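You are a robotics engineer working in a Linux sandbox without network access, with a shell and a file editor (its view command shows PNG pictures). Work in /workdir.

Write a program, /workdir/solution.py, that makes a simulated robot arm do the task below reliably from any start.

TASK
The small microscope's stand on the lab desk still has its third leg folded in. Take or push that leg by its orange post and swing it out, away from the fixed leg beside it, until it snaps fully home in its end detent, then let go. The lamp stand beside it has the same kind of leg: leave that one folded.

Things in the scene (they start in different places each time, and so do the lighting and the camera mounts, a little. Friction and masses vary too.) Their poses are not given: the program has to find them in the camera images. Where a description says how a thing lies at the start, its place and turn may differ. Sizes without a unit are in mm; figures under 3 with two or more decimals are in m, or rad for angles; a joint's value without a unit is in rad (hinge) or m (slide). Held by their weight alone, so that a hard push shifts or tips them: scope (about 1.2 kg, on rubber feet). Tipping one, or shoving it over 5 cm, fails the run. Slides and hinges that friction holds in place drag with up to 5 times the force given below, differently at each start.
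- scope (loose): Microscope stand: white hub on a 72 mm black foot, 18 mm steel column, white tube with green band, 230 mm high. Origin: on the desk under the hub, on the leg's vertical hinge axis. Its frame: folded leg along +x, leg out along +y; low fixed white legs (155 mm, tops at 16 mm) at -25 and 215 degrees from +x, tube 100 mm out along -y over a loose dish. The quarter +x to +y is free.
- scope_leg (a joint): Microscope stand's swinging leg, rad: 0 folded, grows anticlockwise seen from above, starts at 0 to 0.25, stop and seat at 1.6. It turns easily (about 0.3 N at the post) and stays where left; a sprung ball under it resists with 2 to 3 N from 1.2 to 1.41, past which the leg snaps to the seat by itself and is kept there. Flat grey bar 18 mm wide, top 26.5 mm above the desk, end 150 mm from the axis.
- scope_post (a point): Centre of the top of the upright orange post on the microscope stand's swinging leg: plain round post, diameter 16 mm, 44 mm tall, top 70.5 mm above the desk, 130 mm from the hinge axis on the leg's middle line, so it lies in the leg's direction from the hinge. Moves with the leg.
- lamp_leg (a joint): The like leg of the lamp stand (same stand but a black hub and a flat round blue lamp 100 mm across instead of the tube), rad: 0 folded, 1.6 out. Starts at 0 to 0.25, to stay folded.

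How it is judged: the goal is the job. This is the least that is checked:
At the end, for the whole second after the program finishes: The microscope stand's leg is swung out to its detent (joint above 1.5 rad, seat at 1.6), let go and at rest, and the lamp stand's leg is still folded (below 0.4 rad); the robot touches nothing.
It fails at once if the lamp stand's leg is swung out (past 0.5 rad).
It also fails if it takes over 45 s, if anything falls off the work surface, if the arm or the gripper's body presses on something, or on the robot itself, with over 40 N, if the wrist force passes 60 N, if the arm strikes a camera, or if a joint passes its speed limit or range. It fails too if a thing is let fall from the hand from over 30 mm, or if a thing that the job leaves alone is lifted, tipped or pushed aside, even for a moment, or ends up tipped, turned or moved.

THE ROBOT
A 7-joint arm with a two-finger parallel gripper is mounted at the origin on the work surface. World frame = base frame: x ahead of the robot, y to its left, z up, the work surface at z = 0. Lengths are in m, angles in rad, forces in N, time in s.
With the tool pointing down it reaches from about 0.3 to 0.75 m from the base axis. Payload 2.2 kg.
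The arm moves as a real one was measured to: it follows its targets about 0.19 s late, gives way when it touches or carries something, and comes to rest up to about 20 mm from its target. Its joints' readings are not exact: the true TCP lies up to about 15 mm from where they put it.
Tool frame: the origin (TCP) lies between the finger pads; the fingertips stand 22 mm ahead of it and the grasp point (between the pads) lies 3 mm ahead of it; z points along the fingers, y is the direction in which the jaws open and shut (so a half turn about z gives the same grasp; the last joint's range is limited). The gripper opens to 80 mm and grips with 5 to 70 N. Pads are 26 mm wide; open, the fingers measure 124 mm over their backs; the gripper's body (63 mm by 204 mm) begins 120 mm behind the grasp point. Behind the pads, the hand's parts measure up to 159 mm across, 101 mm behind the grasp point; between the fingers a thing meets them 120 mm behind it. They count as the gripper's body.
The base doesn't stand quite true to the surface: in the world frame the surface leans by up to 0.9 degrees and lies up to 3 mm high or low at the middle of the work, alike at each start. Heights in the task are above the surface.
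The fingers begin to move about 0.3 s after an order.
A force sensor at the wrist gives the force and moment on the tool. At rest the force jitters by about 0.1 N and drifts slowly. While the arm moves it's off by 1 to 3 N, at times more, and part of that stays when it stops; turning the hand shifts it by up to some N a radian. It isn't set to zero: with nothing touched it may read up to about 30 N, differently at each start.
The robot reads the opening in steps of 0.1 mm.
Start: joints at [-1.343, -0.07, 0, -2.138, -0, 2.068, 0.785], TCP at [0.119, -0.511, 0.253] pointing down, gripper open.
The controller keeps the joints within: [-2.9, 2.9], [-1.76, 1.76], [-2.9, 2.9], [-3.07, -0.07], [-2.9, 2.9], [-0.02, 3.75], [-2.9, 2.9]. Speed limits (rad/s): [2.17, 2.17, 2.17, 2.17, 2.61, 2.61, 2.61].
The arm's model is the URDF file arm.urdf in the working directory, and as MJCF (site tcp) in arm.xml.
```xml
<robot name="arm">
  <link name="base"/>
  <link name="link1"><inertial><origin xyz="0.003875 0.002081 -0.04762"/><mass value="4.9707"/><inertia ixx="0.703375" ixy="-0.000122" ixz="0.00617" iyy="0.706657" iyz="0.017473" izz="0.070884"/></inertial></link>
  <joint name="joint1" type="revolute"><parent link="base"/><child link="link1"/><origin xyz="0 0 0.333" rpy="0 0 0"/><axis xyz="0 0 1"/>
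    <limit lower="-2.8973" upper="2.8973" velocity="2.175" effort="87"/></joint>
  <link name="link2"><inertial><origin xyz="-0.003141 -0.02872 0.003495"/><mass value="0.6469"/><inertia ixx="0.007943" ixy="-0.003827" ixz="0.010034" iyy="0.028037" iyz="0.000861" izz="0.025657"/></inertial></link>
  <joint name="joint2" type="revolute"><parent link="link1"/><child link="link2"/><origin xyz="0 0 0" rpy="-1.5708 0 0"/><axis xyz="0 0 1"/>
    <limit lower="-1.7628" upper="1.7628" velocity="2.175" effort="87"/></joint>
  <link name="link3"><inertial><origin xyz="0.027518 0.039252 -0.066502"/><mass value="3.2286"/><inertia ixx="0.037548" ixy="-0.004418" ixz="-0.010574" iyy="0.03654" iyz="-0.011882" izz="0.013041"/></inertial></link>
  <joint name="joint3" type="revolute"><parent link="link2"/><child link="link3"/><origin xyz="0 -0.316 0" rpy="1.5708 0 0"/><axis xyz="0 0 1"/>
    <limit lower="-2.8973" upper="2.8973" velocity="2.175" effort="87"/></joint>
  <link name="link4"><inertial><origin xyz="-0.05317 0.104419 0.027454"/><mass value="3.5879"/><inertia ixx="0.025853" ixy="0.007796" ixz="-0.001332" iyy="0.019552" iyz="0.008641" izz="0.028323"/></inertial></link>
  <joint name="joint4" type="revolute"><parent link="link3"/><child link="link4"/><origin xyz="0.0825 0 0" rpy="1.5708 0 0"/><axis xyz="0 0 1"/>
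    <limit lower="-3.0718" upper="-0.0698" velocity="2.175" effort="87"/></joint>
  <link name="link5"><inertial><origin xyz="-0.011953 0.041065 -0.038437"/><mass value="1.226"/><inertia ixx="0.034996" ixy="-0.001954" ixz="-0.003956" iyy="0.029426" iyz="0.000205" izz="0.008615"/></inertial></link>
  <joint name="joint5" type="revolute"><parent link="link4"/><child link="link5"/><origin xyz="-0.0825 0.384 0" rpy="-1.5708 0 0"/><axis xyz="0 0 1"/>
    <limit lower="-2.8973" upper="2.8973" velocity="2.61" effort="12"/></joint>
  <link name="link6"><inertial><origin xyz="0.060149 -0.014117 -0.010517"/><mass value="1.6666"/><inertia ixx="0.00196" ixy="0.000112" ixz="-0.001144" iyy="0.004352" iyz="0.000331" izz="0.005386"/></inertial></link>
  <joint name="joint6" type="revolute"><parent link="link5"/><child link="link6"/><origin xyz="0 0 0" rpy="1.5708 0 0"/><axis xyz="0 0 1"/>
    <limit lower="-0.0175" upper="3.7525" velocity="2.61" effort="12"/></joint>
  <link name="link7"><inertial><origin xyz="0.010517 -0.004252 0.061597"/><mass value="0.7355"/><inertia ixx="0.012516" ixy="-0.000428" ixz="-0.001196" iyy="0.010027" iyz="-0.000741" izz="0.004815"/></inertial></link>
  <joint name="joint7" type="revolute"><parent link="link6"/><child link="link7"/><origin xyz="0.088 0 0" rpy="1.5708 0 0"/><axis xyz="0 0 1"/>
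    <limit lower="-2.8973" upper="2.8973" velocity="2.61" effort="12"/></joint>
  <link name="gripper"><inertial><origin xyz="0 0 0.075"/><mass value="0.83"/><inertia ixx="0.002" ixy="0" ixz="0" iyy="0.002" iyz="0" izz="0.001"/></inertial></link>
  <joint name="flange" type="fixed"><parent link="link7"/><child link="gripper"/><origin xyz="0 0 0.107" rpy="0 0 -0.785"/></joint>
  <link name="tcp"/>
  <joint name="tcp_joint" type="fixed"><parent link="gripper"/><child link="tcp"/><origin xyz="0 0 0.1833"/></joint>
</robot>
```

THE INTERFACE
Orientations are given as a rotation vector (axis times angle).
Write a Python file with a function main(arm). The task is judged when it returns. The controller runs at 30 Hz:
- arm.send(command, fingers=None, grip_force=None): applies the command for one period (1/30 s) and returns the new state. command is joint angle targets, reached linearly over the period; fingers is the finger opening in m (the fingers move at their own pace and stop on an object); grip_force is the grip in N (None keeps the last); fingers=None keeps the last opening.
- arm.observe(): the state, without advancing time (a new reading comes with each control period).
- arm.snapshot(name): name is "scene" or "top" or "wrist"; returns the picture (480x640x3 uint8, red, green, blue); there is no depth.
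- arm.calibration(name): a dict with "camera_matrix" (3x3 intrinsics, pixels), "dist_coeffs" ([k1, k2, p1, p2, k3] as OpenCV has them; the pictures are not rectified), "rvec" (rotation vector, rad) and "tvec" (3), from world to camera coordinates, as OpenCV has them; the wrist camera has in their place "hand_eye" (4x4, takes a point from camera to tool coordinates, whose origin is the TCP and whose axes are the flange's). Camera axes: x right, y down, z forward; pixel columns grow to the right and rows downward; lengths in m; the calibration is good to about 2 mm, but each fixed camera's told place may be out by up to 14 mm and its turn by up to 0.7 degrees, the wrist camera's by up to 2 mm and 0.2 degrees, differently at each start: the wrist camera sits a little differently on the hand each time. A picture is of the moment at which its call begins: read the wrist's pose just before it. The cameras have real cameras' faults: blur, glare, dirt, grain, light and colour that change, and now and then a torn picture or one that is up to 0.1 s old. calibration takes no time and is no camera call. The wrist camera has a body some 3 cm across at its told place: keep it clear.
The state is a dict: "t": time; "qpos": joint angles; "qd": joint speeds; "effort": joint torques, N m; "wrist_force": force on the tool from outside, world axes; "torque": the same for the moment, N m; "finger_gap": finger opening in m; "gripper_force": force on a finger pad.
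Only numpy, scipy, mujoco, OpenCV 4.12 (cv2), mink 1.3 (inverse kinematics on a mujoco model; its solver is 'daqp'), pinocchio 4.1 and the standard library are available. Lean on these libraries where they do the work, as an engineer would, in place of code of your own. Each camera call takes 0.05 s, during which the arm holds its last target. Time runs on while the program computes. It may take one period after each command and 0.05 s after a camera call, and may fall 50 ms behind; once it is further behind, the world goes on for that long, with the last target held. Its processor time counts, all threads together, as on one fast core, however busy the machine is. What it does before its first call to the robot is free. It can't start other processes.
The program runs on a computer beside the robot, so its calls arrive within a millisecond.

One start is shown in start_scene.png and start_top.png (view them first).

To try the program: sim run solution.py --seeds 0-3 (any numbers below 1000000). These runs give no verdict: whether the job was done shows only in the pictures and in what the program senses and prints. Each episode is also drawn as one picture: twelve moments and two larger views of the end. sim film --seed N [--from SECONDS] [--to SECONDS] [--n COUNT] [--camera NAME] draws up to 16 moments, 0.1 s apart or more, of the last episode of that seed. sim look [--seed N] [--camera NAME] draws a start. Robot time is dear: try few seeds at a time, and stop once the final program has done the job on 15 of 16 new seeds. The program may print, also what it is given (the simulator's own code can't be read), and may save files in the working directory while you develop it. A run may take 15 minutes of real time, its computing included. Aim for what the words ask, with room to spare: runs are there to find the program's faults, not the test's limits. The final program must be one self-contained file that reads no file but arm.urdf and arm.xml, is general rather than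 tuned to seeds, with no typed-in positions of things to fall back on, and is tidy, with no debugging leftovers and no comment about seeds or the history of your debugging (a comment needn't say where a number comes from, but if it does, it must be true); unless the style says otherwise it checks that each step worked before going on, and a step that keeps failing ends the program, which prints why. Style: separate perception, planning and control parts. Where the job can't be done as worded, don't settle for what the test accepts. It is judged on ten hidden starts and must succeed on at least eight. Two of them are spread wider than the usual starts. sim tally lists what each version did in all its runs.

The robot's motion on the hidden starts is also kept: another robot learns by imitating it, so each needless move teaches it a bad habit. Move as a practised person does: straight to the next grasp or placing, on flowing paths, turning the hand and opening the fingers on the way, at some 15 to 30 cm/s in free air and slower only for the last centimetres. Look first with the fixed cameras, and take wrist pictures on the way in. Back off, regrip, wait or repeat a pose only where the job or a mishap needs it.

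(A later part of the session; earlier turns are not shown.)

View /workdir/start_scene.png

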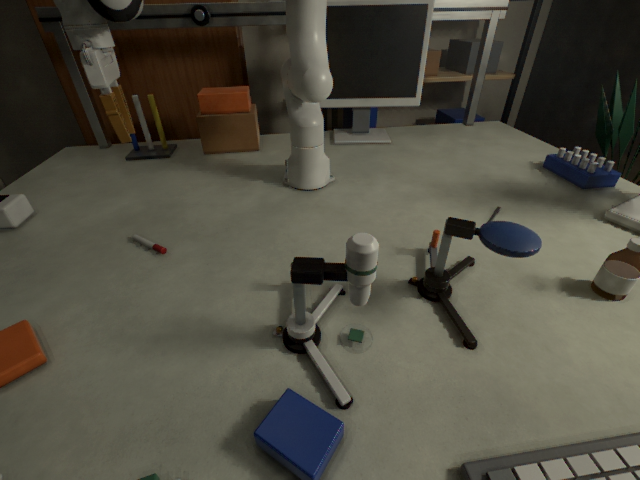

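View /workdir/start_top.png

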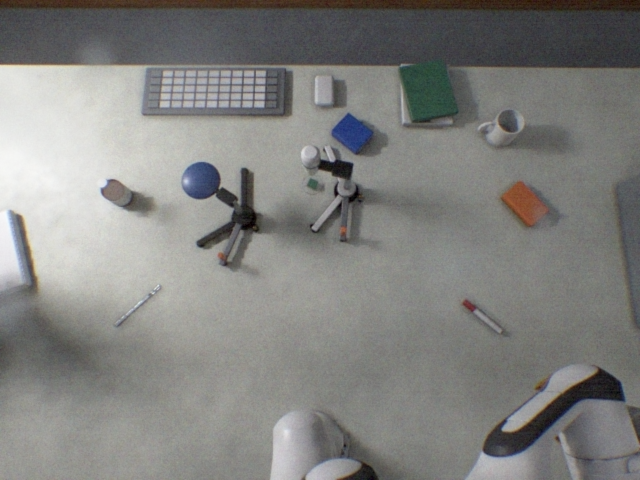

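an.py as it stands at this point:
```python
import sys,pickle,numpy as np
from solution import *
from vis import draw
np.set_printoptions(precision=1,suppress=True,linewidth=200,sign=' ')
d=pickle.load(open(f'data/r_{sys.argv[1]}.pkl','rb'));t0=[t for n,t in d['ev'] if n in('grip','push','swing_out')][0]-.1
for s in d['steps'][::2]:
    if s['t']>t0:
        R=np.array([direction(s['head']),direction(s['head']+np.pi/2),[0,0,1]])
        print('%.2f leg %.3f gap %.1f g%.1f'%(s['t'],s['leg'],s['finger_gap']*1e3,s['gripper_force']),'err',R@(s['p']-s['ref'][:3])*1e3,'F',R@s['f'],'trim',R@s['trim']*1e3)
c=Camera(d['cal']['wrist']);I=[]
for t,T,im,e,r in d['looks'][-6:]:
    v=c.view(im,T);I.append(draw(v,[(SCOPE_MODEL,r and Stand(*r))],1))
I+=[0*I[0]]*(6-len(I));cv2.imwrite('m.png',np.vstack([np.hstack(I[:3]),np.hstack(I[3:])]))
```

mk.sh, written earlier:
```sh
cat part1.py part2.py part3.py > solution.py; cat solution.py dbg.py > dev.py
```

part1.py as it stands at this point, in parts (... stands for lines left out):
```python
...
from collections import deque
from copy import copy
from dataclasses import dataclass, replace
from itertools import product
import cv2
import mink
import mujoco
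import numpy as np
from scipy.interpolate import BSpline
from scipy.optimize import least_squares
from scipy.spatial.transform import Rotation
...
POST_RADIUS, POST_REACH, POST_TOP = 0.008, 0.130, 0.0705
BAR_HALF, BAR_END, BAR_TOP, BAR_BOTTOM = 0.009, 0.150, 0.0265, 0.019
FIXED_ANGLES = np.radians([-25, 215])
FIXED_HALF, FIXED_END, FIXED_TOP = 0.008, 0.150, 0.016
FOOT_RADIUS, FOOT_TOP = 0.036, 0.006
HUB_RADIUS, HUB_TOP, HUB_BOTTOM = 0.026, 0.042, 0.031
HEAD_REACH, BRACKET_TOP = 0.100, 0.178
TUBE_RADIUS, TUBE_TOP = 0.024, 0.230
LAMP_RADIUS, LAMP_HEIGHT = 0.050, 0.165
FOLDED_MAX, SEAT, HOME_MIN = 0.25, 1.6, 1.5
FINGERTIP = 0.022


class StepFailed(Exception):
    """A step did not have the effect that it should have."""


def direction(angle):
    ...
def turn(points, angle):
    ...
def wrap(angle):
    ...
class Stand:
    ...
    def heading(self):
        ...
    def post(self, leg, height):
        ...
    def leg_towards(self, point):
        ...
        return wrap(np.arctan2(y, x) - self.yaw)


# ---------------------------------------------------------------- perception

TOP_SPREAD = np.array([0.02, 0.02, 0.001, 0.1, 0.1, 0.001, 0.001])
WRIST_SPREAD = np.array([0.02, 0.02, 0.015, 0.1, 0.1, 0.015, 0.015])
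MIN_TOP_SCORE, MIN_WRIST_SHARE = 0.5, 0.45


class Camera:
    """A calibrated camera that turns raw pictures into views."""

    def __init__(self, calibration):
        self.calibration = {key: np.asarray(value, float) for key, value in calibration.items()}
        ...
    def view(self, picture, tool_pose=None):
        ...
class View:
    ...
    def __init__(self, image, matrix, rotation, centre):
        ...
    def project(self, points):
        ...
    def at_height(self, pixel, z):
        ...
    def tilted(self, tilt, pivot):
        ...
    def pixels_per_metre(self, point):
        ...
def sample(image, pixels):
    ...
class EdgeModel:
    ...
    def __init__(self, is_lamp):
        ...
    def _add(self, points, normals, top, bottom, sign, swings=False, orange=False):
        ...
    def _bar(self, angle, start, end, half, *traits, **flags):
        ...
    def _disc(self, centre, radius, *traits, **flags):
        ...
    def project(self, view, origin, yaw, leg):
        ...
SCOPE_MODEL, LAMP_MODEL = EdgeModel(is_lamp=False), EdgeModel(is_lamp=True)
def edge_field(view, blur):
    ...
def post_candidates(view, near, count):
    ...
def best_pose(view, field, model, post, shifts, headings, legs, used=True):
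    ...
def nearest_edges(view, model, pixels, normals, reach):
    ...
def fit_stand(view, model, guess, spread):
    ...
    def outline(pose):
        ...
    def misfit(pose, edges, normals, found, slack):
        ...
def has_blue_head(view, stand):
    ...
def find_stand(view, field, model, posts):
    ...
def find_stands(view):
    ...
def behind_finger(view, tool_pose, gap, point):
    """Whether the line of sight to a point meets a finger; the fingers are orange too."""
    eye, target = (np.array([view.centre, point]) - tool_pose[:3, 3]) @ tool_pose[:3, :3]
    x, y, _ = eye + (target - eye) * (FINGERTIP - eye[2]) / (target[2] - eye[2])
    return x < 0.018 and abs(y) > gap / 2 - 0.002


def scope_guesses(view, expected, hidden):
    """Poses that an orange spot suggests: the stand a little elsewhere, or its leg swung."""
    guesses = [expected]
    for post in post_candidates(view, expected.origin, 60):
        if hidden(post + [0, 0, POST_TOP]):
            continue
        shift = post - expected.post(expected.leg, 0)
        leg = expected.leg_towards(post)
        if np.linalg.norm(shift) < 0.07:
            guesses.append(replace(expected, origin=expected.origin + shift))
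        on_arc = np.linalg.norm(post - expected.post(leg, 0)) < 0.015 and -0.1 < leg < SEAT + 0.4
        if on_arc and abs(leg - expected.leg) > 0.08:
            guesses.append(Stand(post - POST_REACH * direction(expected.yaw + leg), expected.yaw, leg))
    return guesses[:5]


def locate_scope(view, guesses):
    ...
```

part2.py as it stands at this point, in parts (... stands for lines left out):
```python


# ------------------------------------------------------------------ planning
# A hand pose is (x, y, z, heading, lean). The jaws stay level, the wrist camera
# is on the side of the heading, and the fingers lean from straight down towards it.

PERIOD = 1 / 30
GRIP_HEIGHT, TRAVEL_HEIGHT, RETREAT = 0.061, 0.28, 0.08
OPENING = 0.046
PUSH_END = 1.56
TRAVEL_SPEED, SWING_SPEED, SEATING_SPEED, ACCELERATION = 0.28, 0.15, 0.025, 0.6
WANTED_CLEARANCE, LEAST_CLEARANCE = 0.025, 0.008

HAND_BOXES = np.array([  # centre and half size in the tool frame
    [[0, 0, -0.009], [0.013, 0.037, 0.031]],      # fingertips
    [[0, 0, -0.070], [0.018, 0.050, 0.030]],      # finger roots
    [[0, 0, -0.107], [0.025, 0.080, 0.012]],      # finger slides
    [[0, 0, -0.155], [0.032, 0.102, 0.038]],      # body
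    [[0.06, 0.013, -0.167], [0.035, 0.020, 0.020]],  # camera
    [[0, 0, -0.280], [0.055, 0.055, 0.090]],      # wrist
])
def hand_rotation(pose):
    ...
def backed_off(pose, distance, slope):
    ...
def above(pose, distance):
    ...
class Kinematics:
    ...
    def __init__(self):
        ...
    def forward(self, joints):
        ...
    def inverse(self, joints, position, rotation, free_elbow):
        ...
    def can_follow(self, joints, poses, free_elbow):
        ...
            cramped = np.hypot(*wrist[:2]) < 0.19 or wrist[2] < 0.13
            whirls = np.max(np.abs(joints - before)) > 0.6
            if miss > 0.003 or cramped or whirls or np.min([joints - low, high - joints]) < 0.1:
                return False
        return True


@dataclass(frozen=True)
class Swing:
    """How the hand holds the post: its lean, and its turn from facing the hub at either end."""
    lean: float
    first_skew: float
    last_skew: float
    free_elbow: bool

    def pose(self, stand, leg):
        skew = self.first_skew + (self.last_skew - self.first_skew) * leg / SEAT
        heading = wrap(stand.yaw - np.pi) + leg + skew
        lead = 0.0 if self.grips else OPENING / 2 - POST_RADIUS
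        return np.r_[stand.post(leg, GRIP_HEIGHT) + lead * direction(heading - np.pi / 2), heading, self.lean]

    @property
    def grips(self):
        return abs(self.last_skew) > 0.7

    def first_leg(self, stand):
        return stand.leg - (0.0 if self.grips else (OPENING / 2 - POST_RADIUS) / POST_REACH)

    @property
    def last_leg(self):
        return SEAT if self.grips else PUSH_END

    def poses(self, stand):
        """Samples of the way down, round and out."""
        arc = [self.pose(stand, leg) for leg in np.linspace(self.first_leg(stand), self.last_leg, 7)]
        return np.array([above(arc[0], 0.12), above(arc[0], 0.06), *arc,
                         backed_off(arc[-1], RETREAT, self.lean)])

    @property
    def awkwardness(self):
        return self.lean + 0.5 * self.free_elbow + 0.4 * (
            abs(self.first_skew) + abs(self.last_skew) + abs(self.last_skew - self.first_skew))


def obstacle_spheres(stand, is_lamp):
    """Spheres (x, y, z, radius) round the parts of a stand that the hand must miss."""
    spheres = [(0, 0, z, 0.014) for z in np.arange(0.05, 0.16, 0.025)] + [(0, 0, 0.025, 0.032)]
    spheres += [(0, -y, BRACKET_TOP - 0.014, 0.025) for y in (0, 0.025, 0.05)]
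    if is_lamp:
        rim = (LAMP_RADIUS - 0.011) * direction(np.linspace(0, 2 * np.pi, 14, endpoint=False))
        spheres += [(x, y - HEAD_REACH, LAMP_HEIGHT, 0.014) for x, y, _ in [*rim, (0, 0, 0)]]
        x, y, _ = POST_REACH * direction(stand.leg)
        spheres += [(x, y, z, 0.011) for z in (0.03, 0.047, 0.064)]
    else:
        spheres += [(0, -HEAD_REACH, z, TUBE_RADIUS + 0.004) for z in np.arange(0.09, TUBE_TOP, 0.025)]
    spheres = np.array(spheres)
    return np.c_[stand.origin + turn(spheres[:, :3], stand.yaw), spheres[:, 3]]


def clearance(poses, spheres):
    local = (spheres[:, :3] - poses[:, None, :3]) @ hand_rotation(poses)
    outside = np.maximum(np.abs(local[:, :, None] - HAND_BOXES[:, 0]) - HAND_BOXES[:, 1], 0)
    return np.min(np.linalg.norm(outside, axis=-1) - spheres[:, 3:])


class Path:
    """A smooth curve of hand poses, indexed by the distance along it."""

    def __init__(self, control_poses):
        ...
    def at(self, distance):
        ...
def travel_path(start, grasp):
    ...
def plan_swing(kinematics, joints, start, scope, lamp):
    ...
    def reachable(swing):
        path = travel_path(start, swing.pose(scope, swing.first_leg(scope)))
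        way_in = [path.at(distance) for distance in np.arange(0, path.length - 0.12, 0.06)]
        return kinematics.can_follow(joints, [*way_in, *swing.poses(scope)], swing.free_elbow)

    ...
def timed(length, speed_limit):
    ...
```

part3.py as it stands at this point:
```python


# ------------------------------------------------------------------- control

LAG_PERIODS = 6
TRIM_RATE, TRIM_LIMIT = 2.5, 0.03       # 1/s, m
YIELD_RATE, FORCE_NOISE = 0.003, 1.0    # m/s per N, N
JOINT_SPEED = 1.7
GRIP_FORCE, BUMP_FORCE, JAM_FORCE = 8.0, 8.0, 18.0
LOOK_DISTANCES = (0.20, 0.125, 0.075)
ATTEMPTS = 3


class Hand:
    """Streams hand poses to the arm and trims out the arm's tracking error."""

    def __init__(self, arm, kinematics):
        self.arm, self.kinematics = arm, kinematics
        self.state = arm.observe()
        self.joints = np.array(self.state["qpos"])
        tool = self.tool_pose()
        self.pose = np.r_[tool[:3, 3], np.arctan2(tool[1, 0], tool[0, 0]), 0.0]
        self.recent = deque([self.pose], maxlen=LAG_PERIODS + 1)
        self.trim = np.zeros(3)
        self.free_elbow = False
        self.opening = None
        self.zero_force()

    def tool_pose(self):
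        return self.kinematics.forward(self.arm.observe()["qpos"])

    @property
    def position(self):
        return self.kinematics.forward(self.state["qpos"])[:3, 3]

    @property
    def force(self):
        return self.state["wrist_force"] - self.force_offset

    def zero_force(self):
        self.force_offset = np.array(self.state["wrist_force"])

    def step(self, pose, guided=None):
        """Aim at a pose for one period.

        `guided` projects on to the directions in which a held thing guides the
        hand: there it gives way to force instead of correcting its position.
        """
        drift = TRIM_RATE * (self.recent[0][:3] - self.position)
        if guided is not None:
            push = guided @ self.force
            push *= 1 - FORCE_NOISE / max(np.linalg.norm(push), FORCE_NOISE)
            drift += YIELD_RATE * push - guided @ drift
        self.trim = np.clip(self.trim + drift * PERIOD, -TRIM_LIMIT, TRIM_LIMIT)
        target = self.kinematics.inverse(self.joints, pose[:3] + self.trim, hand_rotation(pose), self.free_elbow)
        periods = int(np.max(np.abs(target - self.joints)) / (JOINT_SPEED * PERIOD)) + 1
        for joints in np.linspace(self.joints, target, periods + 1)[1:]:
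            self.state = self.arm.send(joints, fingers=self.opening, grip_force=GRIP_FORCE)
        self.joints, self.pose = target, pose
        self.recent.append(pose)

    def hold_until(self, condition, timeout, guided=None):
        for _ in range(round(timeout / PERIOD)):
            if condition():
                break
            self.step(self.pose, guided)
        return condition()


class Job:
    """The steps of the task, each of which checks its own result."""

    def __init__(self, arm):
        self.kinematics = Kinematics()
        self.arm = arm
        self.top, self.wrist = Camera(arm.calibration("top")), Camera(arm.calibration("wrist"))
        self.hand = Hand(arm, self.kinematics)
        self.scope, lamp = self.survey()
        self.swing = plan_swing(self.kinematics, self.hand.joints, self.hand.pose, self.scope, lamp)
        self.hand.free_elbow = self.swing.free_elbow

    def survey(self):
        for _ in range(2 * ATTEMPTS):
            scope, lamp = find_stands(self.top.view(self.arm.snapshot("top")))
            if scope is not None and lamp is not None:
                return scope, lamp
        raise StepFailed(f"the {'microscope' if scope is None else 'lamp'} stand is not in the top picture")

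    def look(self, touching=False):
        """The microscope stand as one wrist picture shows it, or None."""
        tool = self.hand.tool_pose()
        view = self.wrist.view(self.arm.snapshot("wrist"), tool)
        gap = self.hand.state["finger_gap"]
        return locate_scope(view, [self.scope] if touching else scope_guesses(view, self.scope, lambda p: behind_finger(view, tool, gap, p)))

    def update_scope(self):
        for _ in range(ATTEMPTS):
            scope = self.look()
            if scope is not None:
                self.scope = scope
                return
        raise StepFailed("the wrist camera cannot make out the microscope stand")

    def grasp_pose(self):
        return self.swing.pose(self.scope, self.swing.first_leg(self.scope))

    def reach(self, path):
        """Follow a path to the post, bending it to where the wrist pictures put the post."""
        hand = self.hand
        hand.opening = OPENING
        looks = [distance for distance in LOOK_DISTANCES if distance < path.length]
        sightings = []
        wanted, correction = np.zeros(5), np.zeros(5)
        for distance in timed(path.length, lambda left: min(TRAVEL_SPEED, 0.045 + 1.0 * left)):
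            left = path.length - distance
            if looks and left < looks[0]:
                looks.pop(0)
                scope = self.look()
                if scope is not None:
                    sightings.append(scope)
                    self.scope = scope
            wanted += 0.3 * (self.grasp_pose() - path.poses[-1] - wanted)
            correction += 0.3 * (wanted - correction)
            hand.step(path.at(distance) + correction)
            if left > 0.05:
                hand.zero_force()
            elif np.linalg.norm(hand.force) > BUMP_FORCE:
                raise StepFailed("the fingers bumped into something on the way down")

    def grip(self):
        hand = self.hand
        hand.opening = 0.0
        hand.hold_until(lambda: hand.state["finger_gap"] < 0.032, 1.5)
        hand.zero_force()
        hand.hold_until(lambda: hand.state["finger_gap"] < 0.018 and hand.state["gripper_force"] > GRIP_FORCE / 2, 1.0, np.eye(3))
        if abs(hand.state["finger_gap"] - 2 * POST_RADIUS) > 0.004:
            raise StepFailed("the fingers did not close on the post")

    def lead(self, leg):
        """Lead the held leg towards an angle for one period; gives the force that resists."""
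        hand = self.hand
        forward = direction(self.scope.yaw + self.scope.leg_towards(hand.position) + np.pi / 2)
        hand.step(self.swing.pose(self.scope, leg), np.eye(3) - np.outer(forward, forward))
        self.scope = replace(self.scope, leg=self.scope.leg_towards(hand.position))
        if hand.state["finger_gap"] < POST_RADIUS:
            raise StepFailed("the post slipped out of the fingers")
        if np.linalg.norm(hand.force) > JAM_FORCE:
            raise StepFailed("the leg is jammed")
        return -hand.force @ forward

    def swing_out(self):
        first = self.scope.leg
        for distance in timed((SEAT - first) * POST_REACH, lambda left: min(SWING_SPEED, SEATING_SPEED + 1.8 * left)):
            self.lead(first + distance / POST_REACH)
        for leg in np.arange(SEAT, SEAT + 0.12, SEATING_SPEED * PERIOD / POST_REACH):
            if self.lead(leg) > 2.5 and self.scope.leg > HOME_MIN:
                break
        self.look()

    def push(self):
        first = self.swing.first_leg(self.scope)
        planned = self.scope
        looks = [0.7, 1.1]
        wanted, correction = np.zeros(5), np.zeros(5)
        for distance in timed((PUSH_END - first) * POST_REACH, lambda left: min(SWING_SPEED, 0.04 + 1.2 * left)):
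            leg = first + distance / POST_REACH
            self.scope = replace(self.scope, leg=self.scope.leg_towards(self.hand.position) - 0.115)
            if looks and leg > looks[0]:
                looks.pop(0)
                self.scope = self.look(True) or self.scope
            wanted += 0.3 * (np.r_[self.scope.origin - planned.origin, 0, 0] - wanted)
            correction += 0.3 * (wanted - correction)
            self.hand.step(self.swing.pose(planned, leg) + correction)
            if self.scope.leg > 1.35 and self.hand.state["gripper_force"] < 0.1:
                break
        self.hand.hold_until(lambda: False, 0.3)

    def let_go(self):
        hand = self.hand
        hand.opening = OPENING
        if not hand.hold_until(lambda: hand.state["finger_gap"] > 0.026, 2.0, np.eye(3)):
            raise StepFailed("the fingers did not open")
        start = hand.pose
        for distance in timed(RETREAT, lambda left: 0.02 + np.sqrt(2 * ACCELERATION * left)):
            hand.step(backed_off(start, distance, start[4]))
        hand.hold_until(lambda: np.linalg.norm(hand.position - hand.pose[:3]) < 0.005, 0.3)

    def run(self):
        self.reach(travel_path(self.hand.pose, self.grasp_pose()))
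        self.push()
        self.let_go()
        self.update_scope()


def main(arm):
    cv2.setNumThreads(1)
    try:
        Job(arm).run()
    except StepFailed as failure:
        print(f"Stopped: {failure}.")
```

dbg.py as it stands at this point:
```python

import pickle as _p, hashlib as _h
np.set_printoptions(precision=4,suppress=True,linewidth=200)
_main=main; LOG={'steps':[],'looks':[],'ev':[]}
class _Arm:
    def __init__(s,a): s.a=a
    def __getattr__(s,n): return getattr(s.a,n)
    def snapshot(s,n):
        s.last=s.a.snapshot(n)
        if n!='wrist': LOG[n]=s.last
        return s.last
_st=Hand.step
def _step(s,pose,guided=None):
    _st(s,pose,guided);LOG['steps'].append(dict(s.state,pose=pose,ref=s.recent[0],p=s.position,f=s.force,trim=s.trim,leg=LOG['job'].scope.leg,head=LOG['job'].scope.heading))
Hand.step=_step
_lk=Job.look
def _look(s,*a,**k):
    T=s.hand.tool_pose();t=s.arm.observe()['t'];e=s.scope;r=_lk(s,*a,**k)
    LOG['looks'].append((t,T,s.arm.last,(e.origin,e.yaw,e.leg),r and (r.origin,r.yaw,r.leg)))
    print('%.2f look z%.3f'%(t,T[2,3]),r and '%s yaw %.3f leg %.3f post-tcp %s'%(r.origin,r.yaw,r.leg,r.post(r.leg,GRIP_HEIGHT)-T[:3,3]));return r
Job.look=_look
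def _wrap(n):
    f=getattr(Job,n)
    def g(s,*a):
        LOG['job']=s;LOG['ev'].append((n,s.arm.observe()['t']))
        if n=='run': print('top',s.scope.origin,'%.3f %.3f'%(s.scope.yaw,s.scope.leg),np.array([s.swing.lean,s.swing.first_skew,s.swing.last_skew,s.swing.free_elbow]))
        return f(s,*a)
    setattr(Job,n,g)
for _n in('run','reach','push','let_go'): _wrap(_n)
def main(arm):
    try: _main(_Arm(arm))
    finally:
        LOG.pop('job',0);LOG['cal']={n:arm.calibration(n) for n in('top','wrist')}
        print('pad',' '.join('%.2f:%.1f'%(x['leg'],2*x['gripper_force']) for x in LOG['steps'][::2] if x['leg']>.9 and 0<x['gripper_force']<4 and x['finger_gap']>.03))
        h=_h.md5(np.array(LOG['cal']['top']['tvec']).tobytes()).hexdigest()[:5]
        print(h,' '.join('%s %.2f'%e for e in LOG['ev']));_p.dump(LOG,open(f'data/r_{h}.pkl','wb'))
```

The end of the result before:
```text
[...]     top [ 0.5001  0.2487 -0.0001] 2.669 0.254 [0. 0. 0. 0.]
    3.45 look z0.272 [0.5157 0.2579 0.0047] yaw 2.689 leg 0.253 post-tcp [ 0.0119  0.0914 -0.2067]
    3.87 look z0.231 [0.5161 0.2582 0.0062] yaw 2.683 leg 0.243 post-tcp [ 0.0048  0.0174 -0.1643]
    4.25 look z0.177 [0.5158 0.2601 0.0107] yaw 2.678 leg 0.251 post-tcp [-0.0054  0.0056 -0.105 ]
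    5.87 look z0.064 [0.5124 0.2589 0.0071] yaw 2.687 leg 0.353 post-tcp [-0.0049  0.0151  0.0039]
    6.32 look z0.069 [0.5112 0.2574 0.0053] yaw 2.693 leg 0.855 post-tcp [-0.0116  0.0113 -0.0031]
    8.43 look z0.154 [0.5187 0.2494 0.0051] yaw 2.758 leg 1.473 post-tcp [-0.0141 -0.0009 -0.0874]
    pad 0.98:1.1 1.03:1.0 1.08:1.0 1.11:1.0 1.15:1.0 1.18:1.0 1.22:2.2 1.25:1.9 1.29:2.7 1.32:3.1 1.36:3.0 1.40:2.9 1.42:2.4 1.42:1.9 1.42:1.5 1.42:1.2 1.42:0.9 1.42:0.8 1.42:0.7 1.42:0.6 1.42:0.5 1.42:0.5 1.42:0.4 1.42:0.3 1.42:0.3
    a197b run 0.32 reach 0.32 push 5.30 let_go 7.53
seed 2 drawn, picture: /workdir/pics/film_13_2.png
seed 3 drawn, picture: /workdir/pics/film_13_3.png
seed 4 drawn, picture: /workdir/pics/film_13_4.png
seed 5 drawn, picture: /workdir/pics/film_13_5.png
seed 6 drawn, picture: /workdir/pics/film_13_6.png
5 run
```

```bash
cd /workdir; for h in b5927 a197b e02be; do echo $h; python3 an.py $h | awk '$3>1.0' | cut -c1-75; done
```

```text
b5927
6.34 leg 1.006 gap 46.0 g0.6 err [-0.8  3.3  3.1] F [-0.1 -2.4 -1. ] trim [
6.41 leg 1.054 gap 46.0 g0.6 err [-0.1  1.1  3.4] F [-0.  -1.9 -0.9] trim [
6.47 leg 1.096 gap 46.0 g0.6 err [ 0.  -1.2  3.8] F [-0.8 -2.6 -0. ] trim [
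6.54 leg 1.138 gap 46.0 g0.6 err [ 0.  -2.8  4.2] F [-1.3 -2.  -0.7] trim [
6.61 leg 1.180 gap 46.0 g0.6 err [ 0.2 -3.8  4.6] F [-0.4 -1.9 -1.2] trim [
6.67 leg 1.222 gap 46.0 g1.2 err [ 0.6 -4.2  5. ] F [-1.2 -3.4 -1.7] trim [
6.74 leg 1.261 gap 46.0 g1.0 err [ 1.  -4.7  5.3] F [-1.8 -3.3 -1.7] trim [
6.81 leg 1.296 gap 46.0 g1.1 err [ 1.9 -5.1  5.2] F [-2.3 -3.5 -0.5] trim [
6.88 leg 1.329 gap 46.0 g1.3 err [ 2.8 -5.5  4.9] F [-1.6 -3.6  1. ] trim [
6.94 leg 1.360 gap 46.0 g1.4 err [ 3.4 -5.7  4.8] F [-1.5 -4.3  1.2] trim [
7.01 leg 1.388 gap 46.0 g1.3 err [ 3.7 -5.8  4.7] F [-1.2 -4.   1.3] trim [
7.08 leg 1.417 gap 46.0 g1.2 err [ 4.  -5.6  4.6] F [-0.6 -3.9  1.7] trim [
7.14 leg 1.417 gap 46.0 g1.1 err [ 4.3 -4.9  4.3] F [-0.3 -3.2  2.9] trim [
7.21 leg 1.417 gap 46.0 g0.9 err [ 5.  -4.4  3.7] F [ 0.3 -3.   2.1] trim [
7.28 leg 1.417 gap 46.0 g0.8 err [ 5.4 -3.5  2.8] F [ 0.8 -2.3  2.3] trim [
7.34 leg 1.417 gap 46.0 g0.7 err [ 5.2 -1.8  1.7] F [ 1.2 -2.9  1.4] trim [
7.41 leg 1.417 gap 46.0 g0.6 err [ 5.  -0.8  0.6] F [ 1.1 -2.6  1.4] trim [
7.47 leg 1.417 gap 46.0 g0.6 err [ 4.5 -0.3 -0.5] F [ 1.3 -2.5  1.2] trim [
7.54 leg 1.417 gap 46.0 g0.6 err [ 4.  -0.  -1.2] F [ 1.5 -2.8  0.6] trim [
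7.61 leg 1.417 gap 46.0 g0.6 err [ 3.1  0.4 -1.7] F [ 1.6 -2.6 -0.3] trim [
7.67 leg 1.417 gap 46.0 g0.6 err [ 1.7  1.  -4.1] F [ 1.6 -2.4 -0.9] trim [
7.74 leg 1.417 gap 46.0 g0.5 err [ 0.1  1.7 -7.8] F [ 1.4 -2.5 -2. ] trim [
7.81 leg 1.417 gap 46.0 g0.5 err [ -1.6   2.4 -11.4] F [ 1.6 -2.5 -2. ] tri
7.88 leg 1.417 gap 46.0 g0.4 err [ -3.7   3.3 -13.8] F [ 1.3 -2.2 -2.1] tri
7.94 leg 1.417 gap 46.0 g0.3 err [ -6.    4.3 -15.4] F [ 1.  -2.2 -1.6] tri
8.01 leg 1.417 gap 46.0 g0.0 err [ -8.5   5.4 -15.1] F [ 0.1 -1.7  0.6] tri
8.07 leg 1.417 gap 46.0 g0.0 err [-10.3   6.2 -11.5] F [ 0.2 -1.8  1.5] tri
8.14 leg 1.417 gap 46.0 g0.0 err [-10.7   6.4  -7.1] F [-0.  -1.3  1.8] tri
8.21 leg 1.417 gap 46.0 g0.0 err [-9.7  5.9 -0.9] F [ 0.9 -1.6  0.9] trim [
8.28 leg 1.417 gap 46.0 g0.0 err [-8.4  5.3  4.8] F [ 0.7 -1.5  0.9] trim [
a197b
6.53 leg 1.034 gap 46.0 g0.5 err [ 0.   1.   2.2] F [ 1.1  0.5 -0.1] trim [
6.60 leg 1.075 gap 46.0 g0.5 err [ 1.6 -1.6  2.5] F [ 1.4  0.9 -0.2] trim [
6.67 leg 1.112 gap 46.0 g0.5 err [ 3.  -4.   3.2] F [ 1.4  0.5 -0.1] trim [
6.73 leg 1.146 gap 46.0 g0.5 err [ 4.3 -5.9  4.1] F [ 1.   0.1 -0.2] trim [
6.80 leg 1.182 gap 46.0 g0.5 err [ 5.3 -7.1  5.1] F [ 1.5  0.5  0.2] trim [
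6.87 leg 1.219 gap 46.0 g1.1 err [ 5.7 -7.8  5.8] F [ 1.2 -0.2 -1.1] trim [
6.93 leg 1.255 gap 46.0 g1.0 err [ 5.7 -8.3  5.9] F [ 2.  -0.6  0.1] trim [
7.00 leg 1.289 gap 46.0 g1.3 err [ 5.4 -8.5  5.4] F [ 3.3 -1.4  1.6] trim [
7.07 leg 1.325 gap 46.0 g1.6 err [ 4.8 -8.2  5.1] F [ 3.8 -2.   3.4] trim [
7.13 leg 1.361 gap 46.0 g1.5 err [ 4.1 -7.5  4.8] F [ 3.9 -1.6  3.3] trim [
7.20 leg 1.398 gap 46.0 g1.4 err [ 3.6 -6.5  4.3] F [ 4.3 -1.1  2.3] trim [
7.27 leg 1.416 gap 46.0 g1.2 err [ 3.3 -5.2  3.5] F [ 4.3 -1.2  1.9] trim [
7.33 leg 1.416 gap 46.0 g1.0 err [ 3.1 -3.7  2.4] F [ 4.  -0.3  2.1] trim [
7.40 leg 1.416 gap 46.0 g0.7 err [ 2.8 -2.6  1.1] F [ 3.6  0.4  1.7] trim [
7.47 leg 1.416 gap 46.0 g0.6 err [ 1.8 -0.2 -0.1] F [ 4.   1.   1.1] trim [
7.53 leg 1.416 gap 46.0 g0.5 err [ 0.7  1.6 -1.2] F [ 3.7  1.   0.6] trim [
7.60 leg 1.416 gap 46.0 g0.4 err [-0.4  2.7 -2.1] F [ 3.7  0.9  0.4] trim [
7.67 leg 1.416 gap 46.0 g0.4 err [-1.2  3.4 -2.7] F [ 3.3  1.2  0.2] trim [
7.73 leg 1.416 gap 46.0 g0.3 err [-2.   4.  -2.5] F [ 3.5  1.1 -0.3] trim [
7.80 leg 1.416 gap 46.0 g0.3 err [-2.9  4.8 -3.5] F [ 3.5  0.9 -0.4] trim [
7.87 leg 1.416 gap 46.0 g0.2 err [-3.9  5.6 -6.1] F [ 3.3  1.1 -0.7] trim [
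7.93 leg 1.416 gap 46.0 g0.2 err [-4.7  6.3 -8.8] F [ 3.1  1.3 -1.3] trim [
8.00 leg 1.416 gap 46.0 g0.2 err [ -5.5   7.  -10.7] F [ 2.9  1.5 -1.9] tri
8.07 leg 1.416 gap 46.0 g0.1 err [ -6.3   7.6 -11.5] F [ 3.4  1.5 -1.7] tri
8.13 leg 1.416 gap 46.0 g0.0 err [ -7.    8.2 -11.9] F [ 2.8  1.6  0. ] tri
8.20 leg 1.416 gap 46.0 g0.0 err [-7.3  8.5 -9.4] F [ 2.9  1.9  0.7] trim [
8.27 leg 1.416 gap 46.0 g0.0 err [-6.9  8.1 -5.5] F [ 2.4  2.   1. ] trim [
8.33 leg 1.416 gap 46.0 g0.0 err [-5.9  7.3 -1.3] F [ 3.2  1.4  1.8] trim [
8.40 leg 1.416 gap 46.0 g0.0 err [-4.9  6.5  5.3] F [ 2.7  1.5  1.2] trim [
e02be
6.93 leg 1.018 gap 46.0 g0.4 err [-0.1  2.6  2.9] F [-3.6 -0.3 -0.3] trim [
7.00 leg 1.064 gap 46.0 g0.4 err [ 0.9  0.2  3.1] F [-3.1  0.2 -0.4] trim [
7.07 leg 1.103 gap 46.0 g0.4 err [ 1.9 -2.2  3.3] F [-2.3  0.  -0.4] trim [
7.13 leg 1.141 gap 46.0 g0.3 err [ 3.1 -4.1  3.7] F [-3.   0.1 -0.8] trim [
7.20 leg 1.177 gap 46.0 g0.3 err [ 4.6 -5.5  3.9] F [-2.6 -0.2 -0.6] trim [
7.27 leg 1.214 gap 46.0 g0.6 err [ 6.2 -6.5  4.2] F [-3.4 -0.8 -0.6] trim [
7.33 leg 1.249 gap 46.0 g1.0 err [ 7.1 -7.3  4.7] F [-4.  -1.  -1.4] trim [
7.40 leg 1.281 gap 46.0 g1.0 err [ 7.5 -8.2  4.9] F [-3.2 -1.3 -1.6] trim [
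7.47 leg 1.311 gap 46.0 g1.2 err [ 7.4 -8.8  4.5] F [-2.7 -1.9 -0.2] trim [
7.53 leg 1.343 gap 46.0 g1.3 err [ 7.1 -8.8  4.1] F [-1.  -1.8  1.4] trim [
7.60 leg 1.376 gap 46.0 g1.1 err [ 6.8 -8.2  3.8] F [-1.  -1.4  1.4] trim [
7.67 leg 1.413 gap 46.0 g0.8 err [ 6.2 -6.7  3.3] F [-1.7 -0.8  0.4] trim [
7.73 leg 1.413 gap 46.0 g0.5 err [ 5.4 -4.5  2.6] F [-1.4  0.2  0.2] trim [
7.80 leg 1.413 gap 46.0 g0.3 err [ 4.2 -2.3  1.9] F [-2.4  1.2 -0.4] trim [
7.87 leg 1.413 gap 46.0 g0.0 err [ 2.7 -0.2  1. ] F [-3.1  1.6 -0.1] trim [
7.93 leg 1.413 gap 46.0 g0.0 err [ 0.6  2.7  0.1] F [-3.1  1.  -0.5] trim [
8.00 leg 1.413 gap 46.0 g0.0 err [-1.3  4.2 -0.8] F [-3.1  0.9 -0.5] trim [
8.07 leg 1.413 gap 46.0 g0.0 err [-2.6  4.9 -1.6] F [-2.7  1.2 -0.8] trim [
8.13 leg 1.413 gap 46.0 g0.0 err [-3.3  5.3 -1.9] F [-2.9  0.8 -0.9] trim [
8.20 leg 1.413 gap 46.0 g0.0 err [-3.8  5.6 -1.9] F [-2.7  0.9 -0.9] trim [
8.27 leg 1.413 gap 46.0 g0.0 err [-4.4  6.  -3.6] F [-2.8  0.9 -1. ] trim [
8.33 leg 1.413 gap 46.0 g0.0 err [-5.1  6.3 -6. ] F [-3.1  0.6 -1.7] trim [
8.40 leg 1.413 gap 46.0 g0.0 err [-5.7  6.6 -8. ] F [-2.5  0.4 -2.1] trim [
8.47 leg 1.413 gap 46.0 g0.0 err [-6.1  6.9 -9.1] F [-2.8  0.1 -1.5] trim [
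8.53 leg 1.413 gap 46.0 g0.0 err [-6.5  6.9 -9.6] F [-1.9  0.4 -1.5] trim [
8.60 leg 1.413 gap 46.0 g0.0 err [-6.6  6.6 -8.9] F [-2.4  1.1 -1. ] trim [
8.67 leg 1.413 gap 46.0 g0.0 err [-6.2  5.9 -5.8] F [-3.5  1.3  0.6] trim [
8.73 leg 1.413 gap 46.0 g0.0 err [-5.4  4.9 -2. ] F [-2.9  0.9  0.6] trim [
8.80 leg 1.413 gap 46.0 g0.0 err [-4.8  3.9  3.4] F [-3.1  1.1  0.9] trim [
8.87 leg 1.413 gap 46.0 g0.0 err [-4.3  3.   7.4] F [-2.8  0.8  0.7] trim [
```

```bash
cd /workdir; python3 - <<'E'
s=open('part1.py').read()
s=s.replace("FOLDED_MAX, SEAT, HOME_MIN = 0.25, 1.6, 1.5\nFINGERTIP = 0.022\n","FOLDED_MAX, DETENT_START, DETENT_END, SEAT = 0.25, 1.2, 1.41, 1.6\n")
s=s.replace("MIN_TOP_SCORE, MIN_WRIST_SHARE = 0.5, 0.45\n","MIN_TOP_SCORE, MIN_WRIST_SHARE = 0.45, 0.45\nFINGERTIP = 0.022\n")
s=s.replace("def scope_guesses(view, expected, hidden)","def scope_guesses(view, expected, tool_pose, gap)").replace("if hidden(post + [0, 0, POST_TOP])","if behind_finger(view, tool_pose, gap, post + [0, 0, POST_TOP])")
open('part1.py','w').write(s)
s=open('part2.py').read()
a=s.index("GRIP_HEIGHT, TRAVEL");b=s.index("WANTED_CLEARANCE, LEAST")
s=s[:a]+'''WORK_HEIGHT, TRAVEL_HEIGHT, RETREAT = 0.061, 0.28, 0.08
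OPENING = 0.046
PLAY = OPENING / 2 - POST_RADIUS   # between the post and either open pad
WIPE_DOWN, WIPE_IN = 0.010, 0.006
TRAVEL_SPEED, PUSH_SPEED, GRIPPED_SPEED, ACCELERATION = 0.28, 0.125, 0.07, 0.6
'''+s[b:]
a=s.index("@dataclass(frozen=True)\nclass Swing");b=s.index("def obstacle_spheres")
s=s[:a]+'''@dataclass(frozen=True)
class Swing:
    """How the hand goes round with the post.

    The skew is the hand's turn away from facing the hub. It changes before the
    detent, so that the post does not twist against the pads there.
    """
    lean: float
    first_skew: float
    last_skew: float
    free_elbow: bool

    @property
    def grips(self):
        """A pad that is turned far from the post's way cannot push it."""
        return abs(self.last_skew) > 0.7

    @property
    def awkwardness(self):
        turning = abs(self.first_skew) + abs(self.last_skew) + abs(self.last_skew - self.first_skew)
        return self.lean + 0.4 * turning + 0.5 * self.free_elbow + self.grips

    def centred(self, stand, leg):
        """The pose that has the post midway between the pads."""
        skew = np.interp(leg, [FOLDED_MAX, DETENT_START - 0.1], [self.first_skew, self.last_skew])
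        return np.r_[stand.post(leg, WORK_HEIGHT), wrap(stand.yaw - np.pi) + leg + skew, self.lean]

    def driving(self, stand, leg):
        """The pose in which the hand has brought the leg to an angle.

        A pushing pad wipes down and towards the hub through the detent. Its
        friction then presses the stand on to the desk, which keeps the stand
        from turning with the leg.
        """
        pose = self.centred(stand, leg)
        if not self.grips:
            wiped = np.interp(leg, [DETENT_START - 0.2, DETENT_END], [-0.5, 0.5])
            pose[:3] += PLAY * direction(pose[3] - np.pi / 2)
            pose[:3] += wiped * (WIPE_IN * direction(pose[3]) - [0, 0, WIPE_DOWN])
        return pose

    def first_leg(self, stand):
        """The driving angle at which the open fingers come down clear of the post."""
        return stand.leg if self.grips else stand.leg - PLAY / POST_REACH

    def entry(self, stand):
        return self.driving(stand, self.first_leg(stand))

    def poses(self, stand):
        """Samples of the way down, round and out."""
        arc = [self.driving(stand, leg) for leg in np.linspace(self.first_leg(stand), SEAT, 7)]
        return np.array([above(arc[0], 0.12), above(arc[0], 0.06), *arc,
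                         backed_off(arc[-1], RETREAT, self.lean)])


'''+s[b:]
s=s.replace("swing.pose(scope, swing.first_leg(scope))","swing.entry(scope)").replace("grasp","entry")
a=s.index("def timed")
s=s[:a]+'''class Progress:
    """Distance along a path, with a limit on the acceleration."""

    def __init__(self):
        self.distance = self.speed = 0.0

    def advance(self, length, speed_limit):
        self.speed = min(self.speed + ACCELERATION * PERIOD, speed_limit)
        self.distance = max(self.distance, min(self.distance + self.speed * PERIOD, length))


class Blend:
    """Eases a pose correction in over a few tenths of a second."""

    def __init__(self):
        self.halfway = self.value = 0.0

    def towards(self, correction):
        self.halfway += 0.3 * (correction - self.halfway)
        self.value += 0.3 * (self.halfway - self.value)
        return self.value
'''
open('part2.py','w').write(s)
E
cat > part3.py <<'E'


# ------------------------------------------------------------------- control

ARM_LAG, JOINT_SPEED = 0.19, 2.0
TRIM_GAIN, TRIM_RATE, TRIM_LIMIT = 0.6, 4.0, 0.03   # m/m, 1/s, m
YIELD_RATE = 0.004                                  # m/s per N
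GRIP_FORCE, PRESS_FORCE, BUMP_FORCE, JAM_FORCE = 6.0, 2.5, 8.0, 18.0
APPROACH_LOOKS = (0.20, 0.125, 0.075)               # distance left, m
SWING_LOOKS = (0.7,)                                # leg angle, rad
HOME_TOLERANCE, MAX_SHIFT, ATTEMPTS = 0.04, 0.035, 3


class Hand:
    """Streams hand poses to the arm and trims out the arm's tracking error."""

    def __init__(self, arm, kinematics):
        self.arm, self.kinematics = arm, kinematics
        self.state = arm.observe()
        self.joints = np.array(self.state["qpos"])
        tool = self.tool_pose()
        self.pose = np.r_[tool[:3, 3], np.arctan2(tool[1, 0], tool[0, 0]), 0.0]
        self.history = deque([(self.state["t"], *self.pose[:3])], maxlen=20)
        self.trim = np.zeros(3)
        self.free_elbow = False
        self.opening = OPENING
        self.zero_force()

    def tool_pose(self):
        self.state = self.arm.observe()
        return self.kinematics.forward(self.state["qpos"])

    @property
    def position(self):
        return self.tool_pose()[:3, 3]

    @property
    def gap(self):
        return self.state["finger_gap"]

    @property
    def force(self):
        return self.state["wrist_force"] - self.force_offset

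    def zero_force(self):
        self.force_offset = np.array(self.state["wrist_force"])

    def tracking_error(self):
        """From the hand to where it should be by now, given the arm's lag."""
        position = self.position
        self.history.append((self.state["t"], *self.pose[:3]))
        times, *axes = zip(*self.history)
        return [np.interp(self.state["t"] - ARM_LAG, times, axis) for axis in axes] - position

    def step(self, pose, guided=None, press=0.0):
        """Aim at a pose for one period.

        `guided` projects on to the directions in which a gripped thing guides the
        hand. There the hand gives way until it only presses down with `press`.
        """
        error = self.tracking_error()
        if guided is not None:
            error -= guided @ error
            self.trim += YIELD_RATE * PERIOD * guided @ (self.force - [0, 0, press])
        self.trim = np.clip(self.trim + TRIM_RATE * PERIOD * error, -TRIM_LIMIT, TRIM_LIMIT)
        aim = pose[:3] + self.trim + TRIM_GAIN * error
        target = self.kinematics.inverse(self.joints, aim, hand_rotation(pose), self.free_elbow)
        periods = int(np.max(np.abs(target - self.joints)) / (JOINT_SPEED * PERIOD)) + 1
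        for joints in np.linspace(self.joints, target, periods + 1)[1:]:
            self.state = self.arm.send(joints, fingers=self.opening, grip_force=GRIP_FORCE)
        self.joints, self.pose = target, pose
        self.history.append((self.state["t"], *pose[:3]))

    def hold_until(self, condition, timeout, guided=None):
        for _ in range(round(timeout / PERIOD)):
            if condition():
                break
            self.step(self.pose, guided)
        return condition()


class Job:
    """The steps of the task, each of which checks its own result."""

    def __init__(self, arm):
        kinematics = Kinematics()
        self.arm = arm
        self.top, self.wrist = Camera(arm.calibration("top")), Camera(arm.calibration("wrist"))
        self.hand = Hand(arm, kinematics)
        self.scope, lamp = self.survey()
        self.swing = plan_swing(kinematics, self.hand.joints, self.hand.pose, self.scope, lamp)
        self.hand.free_elbow = self.swing.free_elbow
        self.first_origin = None

    def survey(self):
        for _ in range(2 * ATTEMPTS):
            scope, lamp = find_stands(self.top.view(self.arm.snapshot("top")))
            if scope is not None and lamp is not None:
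                return scope, lamp
        raise StepFailed(f"the top camera cannot make out the {'lamp' if scope else 'microscope'} stand")

    def look(self, at_post=False):
        """Update the microscope stand's pose from one wrist picture; says whether that worked."""
        tool = self.hand.tool_pose()
        view = self.wrist.view(self.arm.snapshot("wrist"), tool)
        if at_post:
            leads = [0.0] if self.swing.grips else [0.0, 0.07, 0.14]
            guesses = [replace(self.scope, leg=self.scope.leg + lead) for lead in leads]
        else:
            guesses = scope_guesses(view, self.scope, tool, self.hand.gap)
        scope = locate_scope(view, guesses)
        self.scope = scope or self.scope
        return scope is not None

    def look_until_seen(self, at_post=False):
        if not any(self.look(at_post) for _ in range(2 * ATTEMPTS)):
            raise StepFailed("the wrist camera cannot make out the microscope stand")

    def reach(self, path):
        """Follow a path to the post, bending it to where the wrist pictures put the post."""
        hand, progress, blend = self.hand, Progress(), Blend()
        looks = [distance for distance in APPROACH_LOOKS if distance < path.length]
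        seen = False
        while progress.distance < path.length:
            left = path.length - progress.distance
            speed = min(TRAVEL_SPEED, 0.055 + 1.1 * left)
            if looks and left < looks[0]:
                looks.pop(0)
                if looks or seen:
                    seen = self.look()
                else:
                    self.look_until_seen()
                progress.advance(path.length, speed)
            progress.advance(path.length, speed)
            hand.step(path.at(progress.distance) + blend.towards(self.swing.entry(self.scope) - path.poses[-1]))
            if left > 0.04:
                hand.zero_force()
            elif np.linalg.norm(hand.force) > BUMP_FORCE:
                raise StepFailed("the fingers bumped into something on the way down")
        if self.first_origin is None:
            self.first_origin = self.scope.origin

    def grip(self):
        hand = self.hand
        hand.opening = 0.0
        hand.hold_until(lambda: hand.gap < 4 * POST_RADIUS, 1.5)
        hand.zero_force()
        hand.hold_until(lambda: hand.state["gripper_force"] > 0.7 * GRIP_FORCE, 1.0, np.eye(3))
        if abs(hand.gap - 2 * POST_RADIUS) > 0.005:
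            raise StepFailed("the fingers did not close on the post")

    def drive(self, pose):
        """One period of moving the post, keeping track of the angle to which it has been brought."""
        hand, scope = self.hand, self.scope
        forward = direction(scope.heading + np.pi / 2)
        hand.step(pose, np.eye(3) - np.outer(forward, forward) if self.swing.grips else None, PRESS_FORCE)
        gain = (hand.position - self.swing.driving(scope, scope.leg)[:3]) @ forward / POST_REACH
        self.scope = replace(scope, leg=scope.leg + gain)
        if hand.gap < POST_RADIUS:
            raise StepFailed("the post slipped out of the fingers")
        if np.linalg.norm(hand.force) > JAM_FORCE:
            raise StepFailed("the leg is jammed")

    def stand_strayed(self):
        return self.first_origin is not None and np.hypot(*(self.scope.origin - self.first_origin)[:2]) > MAX_SHIFT

    def swing_out(self):
        """Take the post round the hinge, through the detent and on to the seat."""
        start, first = self.scope, self.swing.first_leg(self.scope)
        progress, blend = Progress(), Blend()
        looks = list(SWING_LOOKS)
        past_detent = False
        deadline = self.hand.state["t"] + 8.0
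        while not (past_detent and self.scope.leg > SEAT - HOME_TOLERANCE / 2):
            length = (self.scope.yaw - start.yaw + SEAT - first) * POST_REACH
            speed = min(GRIPPED_SPEED if self.swing.grips else PUSH_SPEED, 0.03 + 1.0 * (length - progress.distance))
            progress.advance(length, speed)
            pose = self.swing.driving(start, first + progress.distance / POST_REACH)
            self.drive(pose + blend.towards(np.r_[self.scope.origin - start.origin, 0, 0]))
            if looks and self.scope.leg > looks[0]:
                looks.pop(0)
                self.look(at_post=True)
                progress.advance(length, speed)
            elif not past_detent and self.scope.leg > DETENT_END + 0.03:
                self.look_until_seen(at_post=True)
                past_detent = self.scope.leg > DETENT_END - 0.05
                if not past_detent and self.stand_strayed():
                    raise StepFailed("the stand slides instead of letting its leg past the detent")
            if self.hand.state["t"] > deadline:
                raise StepFailed("the leg did not reach its seat")

    def let_go(self):
        """Take the pads off the post and draw the fingers back."""
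        hand, progress = self.hand, Progress()
        hand.opening = OPENING
        if not hand.hold_until(lambda: hand.gap > 3 * POST_RADIUS, 2.0, np.eye(3)):
            raise StepFailed("the fingers did not open")
        start = hand.pose
        clear = start + np.r_[(0.0 if self.swing.grips else PLAY / 2) * direction(start[3] + np.pi / 2), 0, 0]
        path = Path([start, backed_off(clear, 0.01, start[4]), backed_off(clear, RETREAT, start[4])])
        while progress.distance < path.length:
            progress.advance(path.length, 0.02 + np.sqrt(2 * ACCELERATION * (path.length - progress.distance)))
            hand.step(path.at(progress.distance))
        hand.hold_until(lambda: np.linalg.norm(hand.position - hand.pose[:3]) < 0.003, 0.3)

    def run(self):
        path = travel_path(self.hand.pose, self.swing.entry(self.scope))
        for _ in range(ATTEMPTS):
            try:
                self.reach(path)
                if self.swing.grips:
                    self.grip()
                self.swing_out()
                trouble = "the leg did not stay in its seat"
            except StepFailed as failure:
                trouble = str(failure)
            self.let_go()
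            self.look_until_seen()
            if self.scope.leg > SEAT - HOME_TOLERANCE:
                return
            if self.stand_strayed():
                break
            entry = self.swing.entry(self.scope)
            path = Path([self.hand.pose, above(entry, RETREAT), above(entry, RETREAT / 2), entry])
        raise StepFailed(trouble)


def main(arm):
    cv2.setNumThreads(1)
    try:
        job = Job(arm)
        job.run()
        print(f"The leg is home, at {job.scope.leg:.2f} rad.")
    except StepFailed as failure:
        print(f"Stopped: {failure}.")
E
python3 - <<'E'
s=open('dbg.py').read()
s=s.replace("def _step(s,pose,guided=None):\n    _st(s,pose,guided)","def _step(s,pose,*a):\n    _st(s,pose,*a)").replace("ref=s.recent[0]","ref=s.position+s.tracking_error()").replace("'push'","'grip','swing_out'")
s=s.replace("ref=s.position+s.tracking_error()","ref=np.array([np.interp(s.state['t']-ARM_LAG,[h[0] for h in s.history],[h[i] for h in s.history]) for i in(1,2,3)])")
s=s.replace("        return f(s,*a)","        try: return f(s,*a)\n        except StepFailed as e: print('FAILED',n,e);raise")
open('dbg.py','w').write(s)
E
sh mk.sh; sim run dev.py --seeds 1-2;sim run dev.py --seeds 6; python3 an.py 47d07
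```

```text
seed 1: stopped at 2.48 s: the program stopped with an error, or used up its computing time (2.48 s, 0.28 s of it while the program computed)
  peaks (forces smoothed over 0.04 s; joint_speed as a share of its limit): {'wrist_N': 1.39, 'joint_speed': 0.33}
  printed:
    Traceback (most recent call last):
      File "/workdir/dev.py", line 828, in main
        try: _main(_Arm(arm))
             ~~~~~^^^^^^^^^^^
      File "/workdir/dev.py", line 793, in main
        job.run()
        ~~~~~~~^^
      File "/workdir/dev.py", line 823, in g
        try: return f(s,*a)
                    ~^^^^^^
      File "/workdir/dev.py", line 771, in run
        self.reach(path)
        ~~~~~~~~~~^^^^^^
      File "/workdir/dev.py", line 823, in g
        try: return f(s,*a)
                    ~^^^^^^
      File "/workdir/dev.py", line 691, in reach
        seen = self.look()
      File "/workdir/dev.py", line 815, in _look
        LOG['looks'].append((t,T,s.arm.last,(e.origin,e.yaw,e.leg),r and (r.origin,r.yaw,r.leg)))
                                                                          ^^^^^^^^
    AttributeError: 'bool' object has no attribute 'origin'
    top [ 0.5657 -0.1443 -0.    ] 2.434 0.202 [0. 0. 0. 0.]
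    pad 
    47d07 run 0.33 reach 0.33
seed 2: stopped at 3.28 s: the program stopped with an error, or used up its computing time (3.28 s, 0.28 s of it while the program computed)
  peaks (forces smoothed over 0.04 s; joint_speed as a share of its limit): {'wrist_N': 1.45, 'joint_speed': 0.37}
  printed:
    Traceback (most recent call last):
      File "/workdir/dev.py", line 828, in main
        try: _main(_Arm(arm))
             ~~~~~^^^^^^^^^^^
      File "/workdir/dev.py", line 793, in main
        job.run()
        ~~~~~~~^^
      File "/workdir/dev.py", line 823, in g
        try: return f(s,*a)
                    ~^^^^^^
      File "/workdir/dev.py", line 771, in run
        self.reach(path)
        ~~~~~~~~~~^^^^^^
      File "/workdir/dev.py", line 823, in g
        try: return f(s,*a)
                    ~^^^^^^
      File "/workdir/dev.py", line 691, in reach
        seen = self.look()
      File "/workdir/dev.py", line 815, in _look
        LOG['looks'].append((t,T,s.arm.last,(e.origin,e.yaw,e.leg),r and (r.origin,r.yaw,r.leg)))
                                                                          ^^^^^^^^
    AttributeError: 'bool' object has no attribute 'origin'
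    top [ 0.495   0.0958 -0.0001] 2.128 0.178 [0. 0. 0. 0.]
    pad 
    b5927 run 0.33 reach 0.33
seed 1 drawn, picture: /workdir/pics/film_15_1.png
seed 2 drawn, picture: /workdir/pics/film_15_2.png
2 run
seed 6: stopped at 3.53 s: the program stopped with an error, or used up its computing time (3.53 s, 0.27 s of it while the program computed)
  peaks (forces smoothed over 0.04 s; joint_speed as a share of its limit): {'wrist_N': 1.38, 'joint_speed': 0.39}
  printed:
    Traceback (most recent call last):
      File "/workdir/dev.py", line 828, in main
        try: _main(_Arm(arm))
             ~~~~~^^^^^^^^^^^
      File "/workdir/dev.py", line 793, in main
        job.run()
        ~~~~~~~^^
      File "/workdir/dev.py", line 823, in g
        try: return f(s,*a)
                    ~^^^^^^
      File "/workdir/dev.py", line 771, in run
        self.reach(path)
        ~~~~~~~~~~^^^^^^
      File "/workdir/dev.py", line 823, in g
        try: return f(s,*a)
                    ~^^^^^^
      File "/workdir/dev.py", line 691, in reach
        seen = self.look()
      File "/workdir/dev.py", line 815, in _look
        LOG['looks'].append((t,T,s.arm.last,(e.origin,e.yaw,e.leg),r and (r.origin,r.yaw,r.leg)))
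                                                                          ^^^^^^^^
    AttributeError: 'bool' object has no attribute 'origin'
    top [ 0.5001  0.2487 -0.0001] 2.669 0.254 [0. 0. 0. 0.]
    pad 
    a197b run 0.32 reach 0.32
seed 6 drawn, picture: /workdir/pics/film_16_6.png
1 run
Traceback (most recent call last):
  File "/workdir/an.py", line 5, in <module>
    d=pickle.load(open(f'data/r_{sys.argv[1]}.pkl','rb'));t0=[t for n,t in d['ev'] if n in('grip','push','swing_out')][0]-.1
                                                             ~~~~~~~~~~~~~~~~~~~~~~~~~~~~~~~~~~~~~~~~~~~~~~~~~~~~~~~~~^^^
IndexError: list index out of range
```

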